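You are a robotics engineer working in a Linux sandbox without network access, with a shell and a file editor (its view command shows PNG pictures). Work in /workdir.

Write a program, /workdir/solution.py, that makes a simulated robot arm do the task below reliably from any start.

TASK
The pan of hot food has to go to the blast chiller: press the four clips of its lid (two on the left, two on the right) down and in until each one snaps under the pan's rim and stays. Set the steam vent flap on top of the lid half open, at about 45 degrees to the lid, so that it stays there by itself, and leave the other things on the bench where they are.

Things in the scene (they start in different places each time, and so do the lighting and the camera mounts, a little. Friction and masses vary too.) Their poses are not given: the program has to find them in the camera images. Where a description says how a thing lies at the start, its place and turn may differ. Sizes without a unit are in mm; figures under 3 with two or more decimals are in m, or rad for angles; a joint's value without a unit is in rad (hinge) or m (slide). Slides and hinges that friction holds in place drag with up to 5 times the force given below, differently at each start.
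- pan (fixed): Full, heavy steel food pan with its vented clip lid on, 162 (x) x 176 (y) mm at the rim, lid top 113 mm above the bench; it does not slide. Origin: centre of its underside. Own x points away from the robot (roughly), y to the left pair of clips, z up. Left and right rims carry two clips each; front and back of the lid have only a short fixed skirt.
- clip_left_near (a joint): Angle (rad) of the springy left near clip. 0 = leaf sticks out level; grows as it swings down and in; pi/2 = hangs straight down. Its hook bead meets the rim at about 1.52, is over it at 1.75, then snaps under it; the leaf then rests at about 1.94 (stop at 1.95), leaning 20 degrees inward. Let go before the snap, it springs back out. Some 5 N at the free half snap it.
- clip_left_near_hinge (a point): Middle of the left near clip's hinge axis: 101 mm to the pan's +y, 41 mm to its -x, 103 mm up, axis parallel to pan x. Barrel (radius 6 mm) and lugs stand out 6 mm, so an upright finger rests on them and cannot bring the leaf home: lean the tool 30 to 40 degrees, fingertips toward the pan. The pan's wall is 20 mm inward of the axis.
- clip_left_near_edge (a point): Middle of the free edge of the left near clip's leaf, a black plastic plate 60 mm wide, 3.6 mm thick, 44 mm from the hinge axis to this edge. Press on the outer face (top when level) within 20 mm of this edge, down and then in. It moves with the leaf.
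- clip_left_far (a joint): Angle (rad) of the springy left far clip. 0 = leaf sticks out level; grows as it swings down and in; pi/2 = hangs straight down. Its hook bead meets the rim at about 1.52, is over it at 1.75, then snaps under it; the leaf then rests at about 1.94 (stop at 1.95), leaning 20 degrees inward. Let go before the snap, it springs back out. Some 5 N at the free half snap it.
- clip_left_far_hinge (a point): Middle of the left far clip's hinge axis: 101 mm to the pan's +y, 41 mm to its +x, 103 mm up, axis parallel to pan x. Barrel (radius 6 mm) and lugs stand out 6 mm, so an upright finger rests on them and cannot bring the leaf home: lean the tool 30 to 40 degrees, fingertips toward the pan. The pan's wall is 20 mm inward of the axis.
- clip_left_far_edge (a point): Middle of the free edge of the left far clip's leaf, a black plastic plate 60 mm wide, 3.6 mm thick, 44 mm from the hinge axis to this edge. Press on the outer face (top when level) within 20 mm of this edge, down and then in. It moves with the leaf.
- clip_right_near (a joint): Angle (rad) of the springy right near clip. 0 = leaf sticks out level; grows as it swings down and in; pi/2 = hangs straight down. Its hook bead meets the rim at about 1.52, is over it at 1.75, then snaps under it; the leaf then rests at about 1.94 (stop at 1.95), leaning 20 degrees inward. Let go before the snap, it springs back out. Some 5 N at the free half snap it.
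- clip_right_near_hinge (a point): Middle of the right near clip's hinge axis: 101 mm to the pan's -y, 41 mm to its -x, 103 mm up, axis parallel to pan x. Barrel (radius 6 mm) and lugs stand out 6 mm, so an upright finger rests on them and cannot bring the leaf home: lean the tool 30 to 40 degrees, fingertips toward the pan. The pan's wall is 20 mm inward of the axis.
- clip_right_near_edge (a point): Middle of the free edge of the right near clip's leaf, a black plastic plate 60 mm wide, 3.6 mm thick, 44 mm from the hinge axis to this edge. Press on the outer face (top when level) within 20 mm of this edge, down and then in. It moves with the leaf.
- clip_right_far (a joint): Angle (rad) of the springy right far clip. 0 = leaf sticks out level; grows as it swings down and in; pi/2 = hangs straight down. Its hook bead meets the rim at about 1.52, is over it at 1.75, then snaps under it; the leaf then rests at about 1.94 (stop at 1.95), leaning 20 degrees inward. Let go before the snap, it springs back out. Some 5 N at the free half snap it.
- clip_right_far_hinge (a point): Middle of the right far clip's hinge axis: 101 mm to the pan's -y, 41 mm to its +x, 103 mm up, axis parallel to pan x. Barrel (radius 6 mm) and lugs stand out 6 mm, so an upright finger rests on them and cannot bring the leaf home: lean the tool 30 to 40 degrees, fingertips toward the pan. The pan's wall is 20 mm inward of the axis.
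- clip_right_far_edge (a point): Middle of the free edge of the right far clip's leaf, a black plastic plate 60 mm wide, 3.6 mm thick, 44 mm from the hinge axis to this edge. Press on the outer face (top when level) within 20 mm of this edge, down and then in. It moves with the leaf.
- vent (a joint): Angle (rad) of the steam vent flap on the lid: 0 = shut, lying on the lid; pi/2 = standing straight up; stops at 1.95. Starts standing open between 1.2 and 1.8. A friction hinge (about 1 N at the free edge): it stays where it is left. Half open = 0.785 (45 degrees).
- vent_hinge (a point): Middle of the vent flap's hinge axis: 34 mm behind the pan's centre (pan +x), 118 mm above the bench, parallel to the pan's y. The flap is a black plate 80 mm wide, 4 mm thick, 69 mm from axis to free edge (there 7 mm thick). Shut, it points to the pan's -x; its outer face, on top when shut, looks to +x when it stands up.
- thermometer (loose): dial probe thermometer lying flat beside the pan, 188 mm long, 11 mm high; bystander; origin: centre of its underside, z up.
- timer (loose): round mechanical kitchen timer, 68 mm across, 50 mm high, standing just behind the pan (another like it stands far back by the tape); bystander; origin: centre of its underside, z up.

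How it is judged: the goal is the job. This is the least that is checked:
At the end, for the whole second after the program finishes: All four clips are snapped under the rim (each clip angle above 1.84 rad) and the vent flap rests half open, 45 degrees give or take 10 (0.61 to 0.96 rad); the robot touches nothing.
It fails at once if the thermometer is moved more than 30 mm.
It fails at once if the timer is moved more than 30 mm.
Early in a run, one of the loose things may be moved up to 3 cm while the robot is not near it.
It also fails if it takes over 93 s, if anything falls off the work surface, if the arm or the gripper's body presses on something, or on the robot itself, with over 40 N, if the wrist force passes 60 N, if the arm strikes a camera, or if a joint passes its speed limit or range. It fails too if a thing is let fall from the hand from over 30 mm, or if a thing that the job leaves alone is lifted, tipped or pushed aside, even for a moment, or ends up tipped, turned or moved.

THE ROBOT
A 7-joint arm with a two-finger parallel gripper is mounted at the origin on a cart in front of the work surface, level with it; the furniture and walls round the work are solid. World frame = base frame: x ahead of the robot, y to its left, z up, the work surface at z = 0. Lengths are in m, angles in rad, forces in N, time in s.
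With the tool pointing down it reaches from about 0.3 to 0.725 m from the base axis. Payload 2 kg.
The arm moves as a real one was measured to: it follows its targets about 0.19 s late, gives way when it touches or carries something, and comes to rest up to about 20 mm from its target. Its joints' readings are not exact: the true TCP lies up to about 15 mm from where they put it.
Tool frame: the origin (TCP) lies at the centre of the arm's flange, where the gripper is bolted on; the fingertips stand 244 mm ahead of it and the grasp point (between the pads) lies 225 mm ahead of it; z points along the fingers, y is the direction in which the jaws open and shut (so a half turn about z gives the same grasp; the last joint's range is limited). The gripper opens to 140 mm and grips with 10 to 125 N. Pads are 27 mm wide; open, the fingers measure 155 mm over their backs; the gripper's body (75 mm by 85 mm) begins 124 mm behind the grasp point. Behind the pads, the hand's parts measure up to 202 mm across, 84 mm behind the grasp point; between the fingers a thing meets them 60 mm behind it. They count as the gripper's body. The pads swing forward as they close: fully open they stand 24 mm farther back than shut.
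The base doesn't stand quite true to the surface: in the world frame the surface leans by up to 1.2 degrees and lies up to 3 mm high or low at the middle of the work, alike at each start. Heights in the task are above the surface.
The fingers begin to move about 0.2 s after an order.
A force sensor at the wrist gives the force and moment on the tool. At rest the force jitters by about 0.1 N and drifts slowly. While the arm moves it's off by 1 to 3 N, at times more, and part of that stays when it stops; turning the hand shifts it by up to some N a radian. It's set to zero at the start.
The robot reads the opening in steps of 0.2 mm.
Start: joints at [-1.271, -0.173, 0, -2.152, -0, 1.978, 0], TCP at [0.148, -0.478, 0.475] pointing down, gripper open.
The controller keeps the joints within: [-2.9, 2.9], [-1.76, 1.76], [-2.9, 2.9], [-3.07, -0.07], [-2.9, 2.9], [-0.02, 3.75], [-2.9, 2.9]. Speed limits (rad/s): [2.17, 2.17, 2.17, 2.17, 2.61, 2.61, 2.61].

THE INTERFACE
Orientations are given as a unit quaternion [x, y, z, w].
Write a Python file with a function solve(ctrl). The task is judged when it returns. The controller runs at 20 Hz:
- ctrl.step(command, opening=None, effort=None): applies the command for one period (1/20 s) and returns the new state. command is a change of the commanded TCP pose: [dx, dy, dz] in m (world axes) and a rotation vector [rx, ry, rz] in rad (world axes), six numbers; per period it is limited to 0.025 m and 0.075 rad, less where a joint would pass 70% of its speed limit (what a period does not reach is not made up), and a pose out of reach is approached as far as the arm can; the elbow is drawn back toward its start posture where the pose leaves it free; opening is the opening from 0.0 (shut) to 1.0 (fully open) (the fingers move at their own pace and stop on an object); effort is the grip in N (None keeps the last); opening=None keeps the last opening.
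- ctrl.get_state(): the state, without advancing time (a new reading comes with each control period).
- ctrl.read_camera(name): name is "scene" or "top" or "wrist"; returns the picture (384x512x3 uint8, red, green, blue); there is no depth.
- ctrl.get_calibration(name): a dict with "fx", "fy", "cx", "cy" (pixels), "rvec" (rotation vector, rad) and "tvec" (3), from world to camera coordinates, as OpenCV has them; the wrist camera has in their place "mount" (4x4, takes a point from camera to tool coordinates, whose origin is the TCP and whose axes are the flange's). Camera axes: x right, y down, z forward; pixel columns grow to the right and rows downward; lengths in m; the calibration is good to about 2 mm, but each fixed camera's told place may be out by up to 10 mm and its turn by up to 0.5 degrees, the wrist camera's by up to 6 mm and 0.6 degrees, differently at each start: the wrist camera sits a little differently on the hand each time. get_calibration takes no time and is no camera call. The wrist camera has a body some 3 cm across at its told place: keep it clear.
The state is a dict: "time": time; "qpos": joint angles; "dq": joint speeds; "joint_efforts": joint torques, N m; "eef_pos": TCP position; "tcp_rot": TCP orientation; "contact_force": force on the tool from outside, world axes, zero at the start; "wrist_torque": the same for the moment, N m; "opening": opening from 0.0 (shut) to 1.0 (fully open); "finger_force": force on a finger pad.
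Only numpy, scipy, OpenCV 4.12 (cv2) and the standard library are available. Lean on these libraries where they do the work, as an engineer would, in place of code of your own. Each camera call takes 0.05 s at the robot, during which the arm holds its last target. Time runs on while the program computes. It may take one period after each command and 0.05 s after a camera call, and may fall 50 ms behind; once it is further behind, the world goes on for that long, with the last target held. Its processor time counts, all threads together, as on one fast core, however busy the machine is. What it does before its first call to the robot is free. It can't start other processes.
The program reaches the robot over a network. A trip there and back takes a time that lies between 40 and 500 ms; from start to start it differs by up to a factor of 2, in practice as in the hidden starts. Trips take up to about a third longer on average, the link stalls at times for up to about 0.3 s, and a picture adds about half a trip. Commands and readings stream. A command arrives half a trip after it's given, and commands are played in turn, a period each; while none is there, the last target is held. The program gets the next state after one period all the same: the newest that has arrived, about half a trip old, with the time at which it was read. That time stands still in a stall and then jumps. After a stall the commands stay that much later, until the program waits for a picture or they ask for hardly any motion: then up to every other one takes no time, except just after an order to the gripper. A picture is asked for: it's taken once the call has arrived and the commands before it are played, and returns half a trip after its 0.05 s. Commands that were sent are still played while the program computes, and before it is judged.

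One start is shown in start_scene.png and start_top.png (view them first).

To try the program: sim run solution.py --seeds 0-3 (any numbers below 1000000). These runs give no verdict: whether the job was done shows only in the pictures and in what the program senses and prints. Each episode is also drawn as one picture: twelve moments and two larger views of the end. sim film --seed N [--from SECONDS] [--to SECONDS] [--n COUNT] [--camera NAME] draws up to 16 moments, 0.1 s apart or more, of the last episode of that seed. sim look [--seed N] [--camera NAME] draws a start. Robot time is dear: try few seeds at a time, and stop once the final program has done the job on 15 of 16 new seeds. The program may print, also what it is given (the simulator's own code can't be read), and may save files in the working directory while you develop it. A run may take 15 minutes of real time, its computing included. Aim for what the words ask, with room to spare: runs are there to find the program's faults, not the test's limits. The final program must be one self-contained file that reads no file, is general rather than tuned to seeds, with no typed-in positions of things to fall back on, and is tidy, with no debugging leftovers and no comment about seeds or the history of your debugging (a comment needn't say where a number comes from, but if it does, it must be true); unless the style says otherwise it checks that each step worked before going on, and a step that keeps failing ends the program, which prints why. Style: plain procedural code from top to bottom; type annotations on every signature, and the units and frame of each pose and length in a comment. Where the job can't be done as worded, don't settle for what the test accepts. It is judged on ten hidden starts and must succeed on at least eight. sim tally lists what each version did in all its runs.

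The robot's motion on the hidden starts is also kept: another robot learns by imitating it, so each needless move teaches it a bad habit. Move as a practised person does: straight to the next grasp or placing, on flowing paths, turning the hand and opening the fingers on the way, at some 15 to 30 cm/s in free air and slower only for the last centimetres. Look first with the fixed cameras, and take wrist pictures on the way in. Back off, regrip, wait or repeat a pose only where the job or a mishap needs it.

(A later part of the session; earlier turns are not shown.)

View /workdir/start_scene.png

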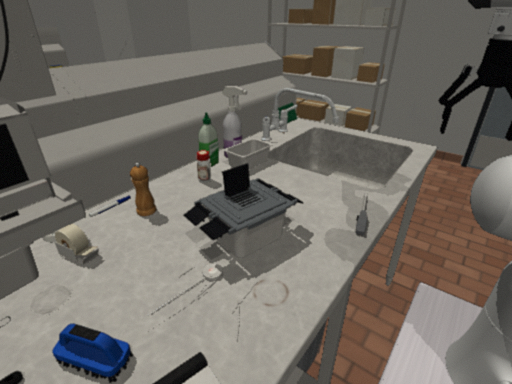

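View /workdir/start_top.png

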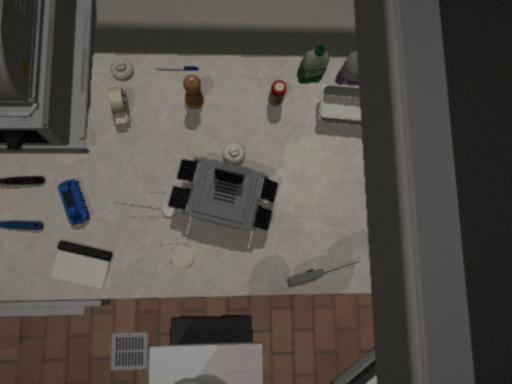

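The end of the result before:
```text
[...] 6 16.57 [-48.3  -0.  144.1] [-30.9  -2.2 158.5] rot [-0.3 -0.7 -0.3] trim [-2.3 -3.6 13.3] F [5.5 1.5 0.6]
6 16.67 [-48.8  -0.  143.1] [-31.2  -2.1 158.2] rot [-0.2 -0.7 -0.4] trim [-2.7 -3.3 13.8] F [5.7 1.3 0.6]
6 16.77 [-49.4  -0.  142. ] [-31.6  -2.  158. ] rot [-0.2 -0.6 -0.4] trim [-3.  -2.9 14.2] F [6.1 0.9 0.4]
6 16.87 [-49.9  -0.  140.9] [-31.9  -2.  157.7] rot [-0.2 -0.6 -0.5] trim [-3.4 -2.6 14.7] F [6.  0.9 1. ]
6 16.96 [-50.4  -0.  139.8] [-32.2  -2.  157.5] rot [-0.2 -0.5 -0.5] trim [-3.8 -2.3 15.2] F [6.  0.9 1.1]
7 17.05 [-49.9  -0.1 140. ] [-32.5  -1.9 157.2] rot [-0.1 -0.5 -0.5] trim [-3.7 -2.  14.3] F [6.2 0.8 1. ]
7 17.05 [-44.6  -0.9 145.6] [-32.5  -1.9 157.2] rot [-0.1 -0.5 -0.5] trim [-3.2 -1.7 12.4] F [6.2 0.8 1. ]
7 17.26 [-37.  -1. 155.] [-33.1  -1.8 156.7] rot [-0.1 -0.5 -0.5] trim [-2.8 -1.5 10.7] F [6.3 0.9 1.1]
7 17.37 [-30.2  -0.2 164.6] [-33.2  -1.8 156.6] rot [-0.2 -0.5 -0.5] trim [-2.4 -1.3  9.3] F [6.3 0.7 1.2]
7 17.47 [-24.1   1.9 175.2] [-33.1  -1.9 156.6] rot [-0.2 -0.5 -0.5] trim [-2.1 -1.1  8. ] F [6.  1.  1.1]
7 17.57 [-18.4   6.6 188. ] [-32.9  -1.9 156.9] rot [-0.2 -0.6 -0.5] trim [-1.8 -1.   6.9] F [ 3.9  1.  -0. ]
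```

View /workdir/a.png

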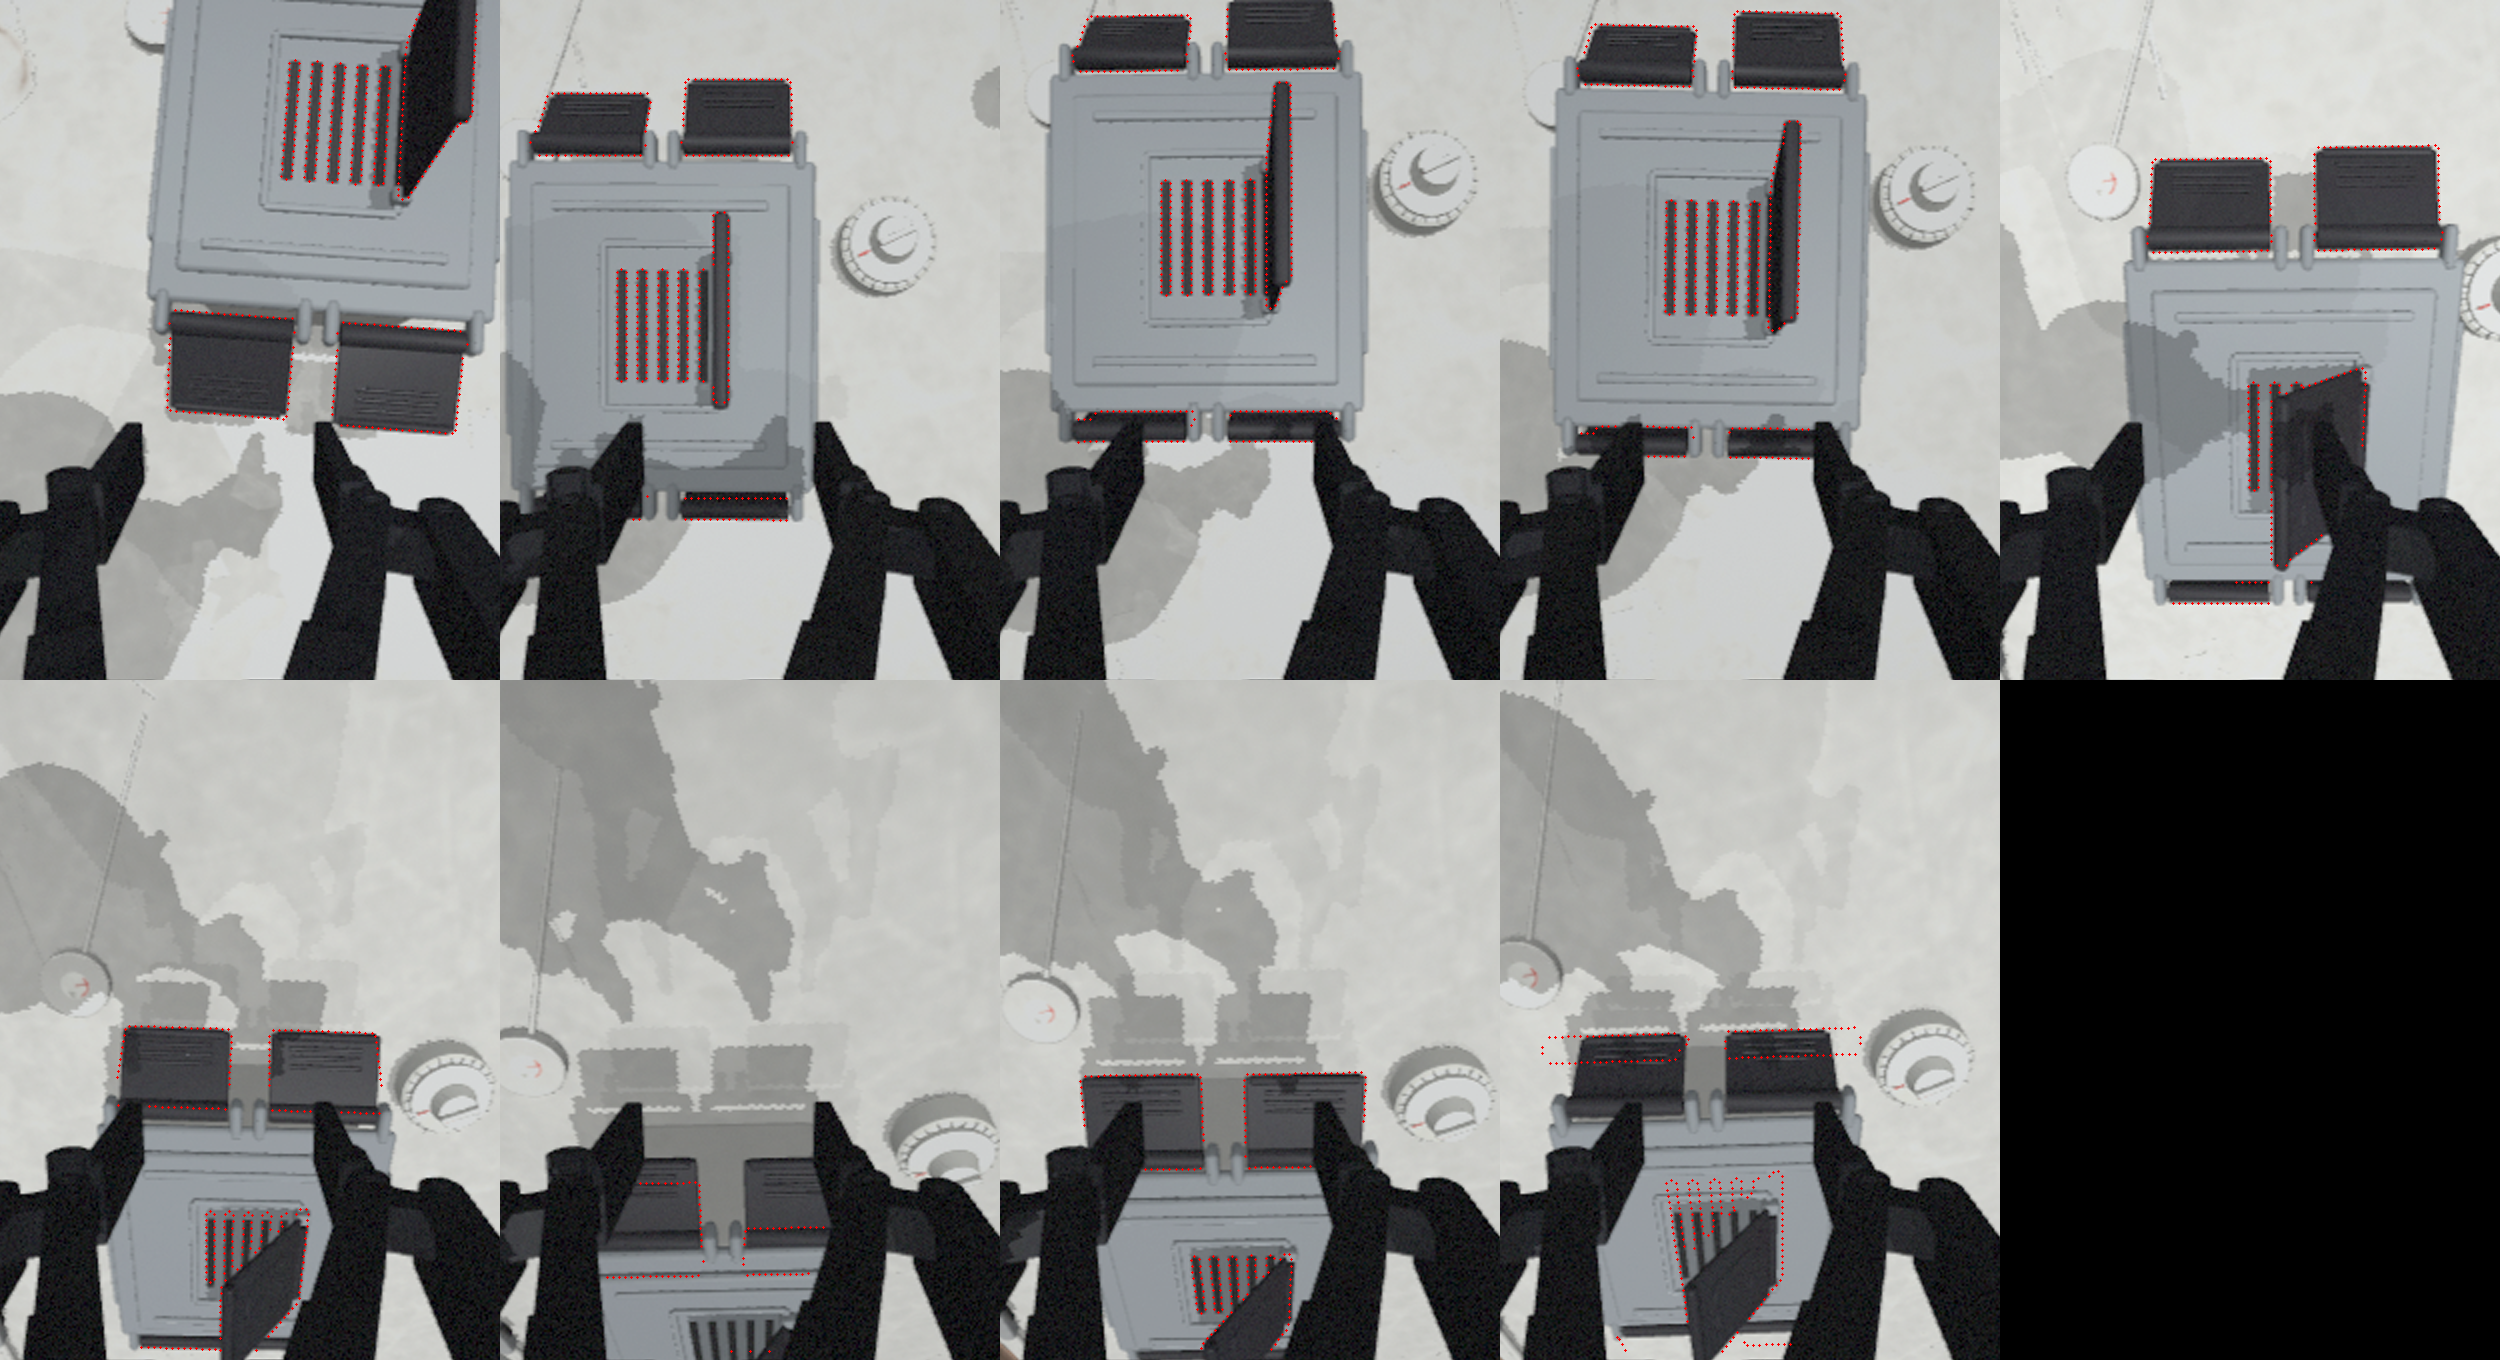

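```bash
cd /workdir; cat > ed.py <<'E'
def ed(*pairs):
    s=open('solution.py').read()
    for a,b in pairs:
        assert s.count(a)==1,(s.count(a),a)
        s=s.replace(a,b)
    open('solution.py','w').write(s)
    open('dev.py','w').write(s+open('hook.py').read())
E
python3 - <<'E'
s=open('hook.py').read()
s=s.replace("def look(ctrl,job):","def look(ctrl,job,*a):").replace("_look(ctrl,job)","_look(ctrl,job,*a)")
s=s.replace("job['joints'].round(2).tolist())","job['joints'].round(2).tolist(),'share',_L.pop('sh'),'dq %.2f'%abs(_L['ev'][-1][2]['dq']).max())")
s+='''_fit=fit_pan
def fit_pan(*a):
    r=_fit(*a);_L.setdefault('sh',[]).append(round(r[2],2));return r
'''
open('hook.py','w').write(s)
from ed import ed
ed(
("""CLIP_CAUGHT = 1.5  # a released clip that stays beyond this is under the rim
""","""CLIP_CAUGHT = 1.3  # a released clip that stays beyond this is under the rim
"""),
("0.28, 0.09, 0.035","0.28, 0.09, 0.05"),
("ACCELERATION = 0.7  # m/s^2\n","ACCELERATION, BRAKING = 0.7, 0.45  # m/s^2\nSETTLE_PERIODS = 5  # the arm runs this far behind its target\nSTILL = 0.08  # rad/s of any joint, up to which a picture matches the pose read with it\n"),
("0.031, 0.054","0.035, 0.054"),
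("HOME_FORCE, MAX_FORCE = 16.0, 28.0  # N","HOME_FORCE, SNAP_FORCE, MAX_FORCE = 12.0, 28.0, 36.0  # N"),
("MIN_FIT = 0.55  # share of a model's outline that has to lie on edges","MIN_FIT, GOOD_FIT = 0.6, 0.8  # share of a model's outline that lies on edges"),
("shades: list[int]) -> np.ndarray:\n    \"\"\"The shift (pixels) that best lays","shades: list[int], reach: int) -> np.ndarray:\n    \"\"\"The shift (pixels), within reach, that best lays"),
("reach, window = 44, (61, 61)  # pixels","window = (61, 61)  # pixels"),
("""    angles = np.linspace(0.05, 1.95, 28)
    scores = []
    for angle in angles:
        shapes = draw(np.full(len(expected), angle))
""","""    clip = np.r_[np.linspace(0.0, 0.8, 25), CLIP_SNAPPED]  # a free clip is either out or snapped
    trials = np.column_stack([clip] * 4 + [np.linspace(0.3, 1.95, len(clip))])
    scores = []
    for angles in trials:
        shapes = draw(angles)
"""),
("    return np.where(np.max(scores, axis=0) > 2, angles[np.argmax(scores, axis=0)], expected)","    best = trials[np.argmax(scores, axis=0), np.arange(len(expected))]\n    return np.where(np.max(scores, axis=0) > 2, best, expected)"),
("""pan_in_tool: np.ndarray,
            joints: np.ndarray) -> tuple[np.ndarray, np.ndarray, float]:
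    \"\"\"Correct pan_in_tool and the joint angles (rad) from a wrist picture; also the share that fits.\"\"\"""",
"""pan_in_tool: np.ndarray, joints: np.ndarray,
            reach: int) -> tuple[np.ndarray, np.ndarray, float]:
    \"\"\"Correct pan_in_tool and the joint angles (rad) from a wrist picture.

    The pan is sought within `reach` (pixels). Also returns the share of its outline that fits.
    \"\"\""""),
("draw(values), shades))","draw(values), shades, reach))"),
("""    angles (rad); aim:""","""    angles (rad); reach: how far off `pan` may be in a wrist picture (pixels);
    aim:"""),
("""[VENT_UPRIGHT]),
            "aim\"""","""[VENT_UPRIGHT]),
            "reach": 48, "aim\""""),
('''def look(ctrl: Any, job: dict) -> None:
    """Update the pan's pose and joint angles from a wrist picture."""
    for _ in range(ATTEMPTS):
        picture = ctrl.read_camera("wrist")
        tool = tool_in_world(ctrl.get_state())
        pan_in_tool, joints, share = fit_pan(picture, job["lens"], np.linalg.inv(tool) @ job["pan"], job["joints"])
        if share > MIN_FIT:
            job["pan"], job["joints"] = tool @ pan_in_tool, joints
            return
''','''def look(ctrl: Any, job: dict, worked: Optional[dict[int, float]] = None) -> None:
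    """Update the pan's pose and joint angles from a wrist picture.

    `worked` gives the angles (rad) that the last stroke should have left its joints at.
    """
    guesses = [job["joints"]]
    if worked:
        guesses.insert(0, np.array([worked.get(i, angle) for i, angle in enumerate(job["joints"])]))
    for _ in range(SETTLE_PERIODS):
        ctrl.step(np.zeros(6))
    for _ in range(ATTEMPTS + 1):
        picture = ctrl.read_camera("wrist")
        state = ctrl.get_state()
        if np.abs(state["dq"]).max() > STILL:
            continue
        tool = tool_in_world(state)
        fits = []
        for guess in guesses:
            fits.append(fit_pan(picture, job["lens"], np.linalg.inv(tool) @ job["pan"], guess, job["reach"]))
            if fits[-1][2] > GOOD_FIT:
                break
        pan_in_tool, joints, share = max(fits, key=lambda fit: fit[2])
        if share > MIN_FIT:
            job.update(pan=tool @ pan_in_tool, joints=joints, reach=20)
            return
'''),
("np.sqrt(2 * ACCELERATION * np.minimum(grid, gone[-1] - grid)) + 0.02)","np.sqrt(2 * np.minimum(ACCELERATION * grid, BRAKING * (gone[-1] - grid))) + 0.01)"),
("(-0.015, -0.055)]","(-0.015, -0.085)]"),
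("""        home = side * corner[1] < CLIP_Y - 0.006 and force @ outward > HOME_FORCE
        return 0.0 if home or np""","""        enough = np.interp(CLIP_Y - side * corner[1], (0.006, 0.012), (SNAP_FORCE, HOME_FORCE))
        return 0.0 if force @ outward > enough or np"""),
("""    job["joints"][PAIR[side]] = CLIP_SNAPPED\n""",""),
("""way_out + way_on)
        look(ctrl, job)""","""way_out + way_on)
        look(ctrl, job, dict.fromkeys(PAIR[side], CLIP_SNAPPED))"""),
("""    for angle in np.linspace(start - 0.1, VENT_GOAL - 0.45, 6):
        x, z = on_flap(angle, VENT_RADIUS, 0.0)
""","""    arc = [(angle, 0.0) for angle in np.linspace(start, VENT_GOAL, 4)[1:]]
    # The arm gives way under load, so the path runs on square to the half open flap.
    for angle, clearance in arc + [(VENT_GOAL, -0.015), (VENT_GOAL, -0.045)]:
        x, z = on_flap(angle, VENT_RADIUS, clearance)
"""),
("to_go < 0.004","to_go < 0.0045"),
("max(1.6 * to_go - 0.008, 0.012)","max(1.8 * to_go - 0.008, 0.018)"),
("""    job["joints"][VENT] = VENT_GOAL\n""",""),
("""way_out)
        look(ctrl, job)""","""way_out)
        look(ctrl, job, {VENT: VENT_GOAL})"""),
)
E
sim run dev.py --seeds 3,6 || sim run dev.py --seeds 3
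```

```text
seed 3: ran (21.05 s, 0.39 s of it while the program computed)
  peaks (forces smoothed over 0.04 s; joint_speed as a share of its limit): {'wrist_N': 34.38, 'joint_speed': 0.61}
  printed:
    t3.6 shift [4.0, -3.0, 4.0] [0.3, 0.3, 0.17, 0.19, 1.65] share [0.93] dq 0.01
    t8.7 shift [-5.0, -3.0, -2.0] [-0.04, 0.19, 1.96, 1.91, 1.64] share [0.91] dq 0.08
    t13.4 shift [6.0, 4.0, 5.0] [-0.14, 0.17, 1.96, 1.91, 0.66] share [0.83] dq 0.01
    t15.1 shift [2.0, 3.0, 5.0] [0.05, 0.29, 1.96, 1.91, 0.68] share [1.0] dq 0.02
    t19.2 shift [-0.0, 1.0, -3.0] [1.89, 1.89, 1.96, 1.91, 0.68] share [0.87] dq 0.03
    Done: the four clips are shut and the vent flap is at 38 degrees.
    end 19.1917
    r_1799215224620
seed 6: ran (20.07 s, 0.43 s of it while the program computed)
  peaks (forces smoothed over 0.04 s; joint_speed as a share of its limit): {'wrist_N': 23.82, 'joint_speed': 0.32}
  printed:
    t3.4 shift [6.0, -10.0, 4.0] [0.3, 0.3, 0.29, 0.22, 1.6] share [0.92] dq 0.04
    t8.3 shift [-1.0, -2.0, 3.0] [0.55, 0.34, 1.94, 1.91, 1.61] share [0.9] dq 0.06
    t11.8 shift [2.0, 5.0, -0.0] [0.52, 0.3, 1.94, 1.91, 0.87] share [0.85] dq 0.03
    t13.4 shift [2.0, 0.0, 9.0] [0.55, 0.44, 1.94, 1.91, 0.88] share [0.99] dq 0.07
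    t18.2 shift [-3.0, 3.0, -7.0] [1.9, 1.9, 1.94, 1.91, 0.87] share [0.87] dq 0.04
    Done: the four clips are shut and the vent flap is at 50 degrees.
    end 18.25
    r_1799215223575
seed 3 drawn, picture: /workdir/pics/film_14_3.png
seed 6 drawn, picture: /workdir/pics/film_14_6.png
2 run
```

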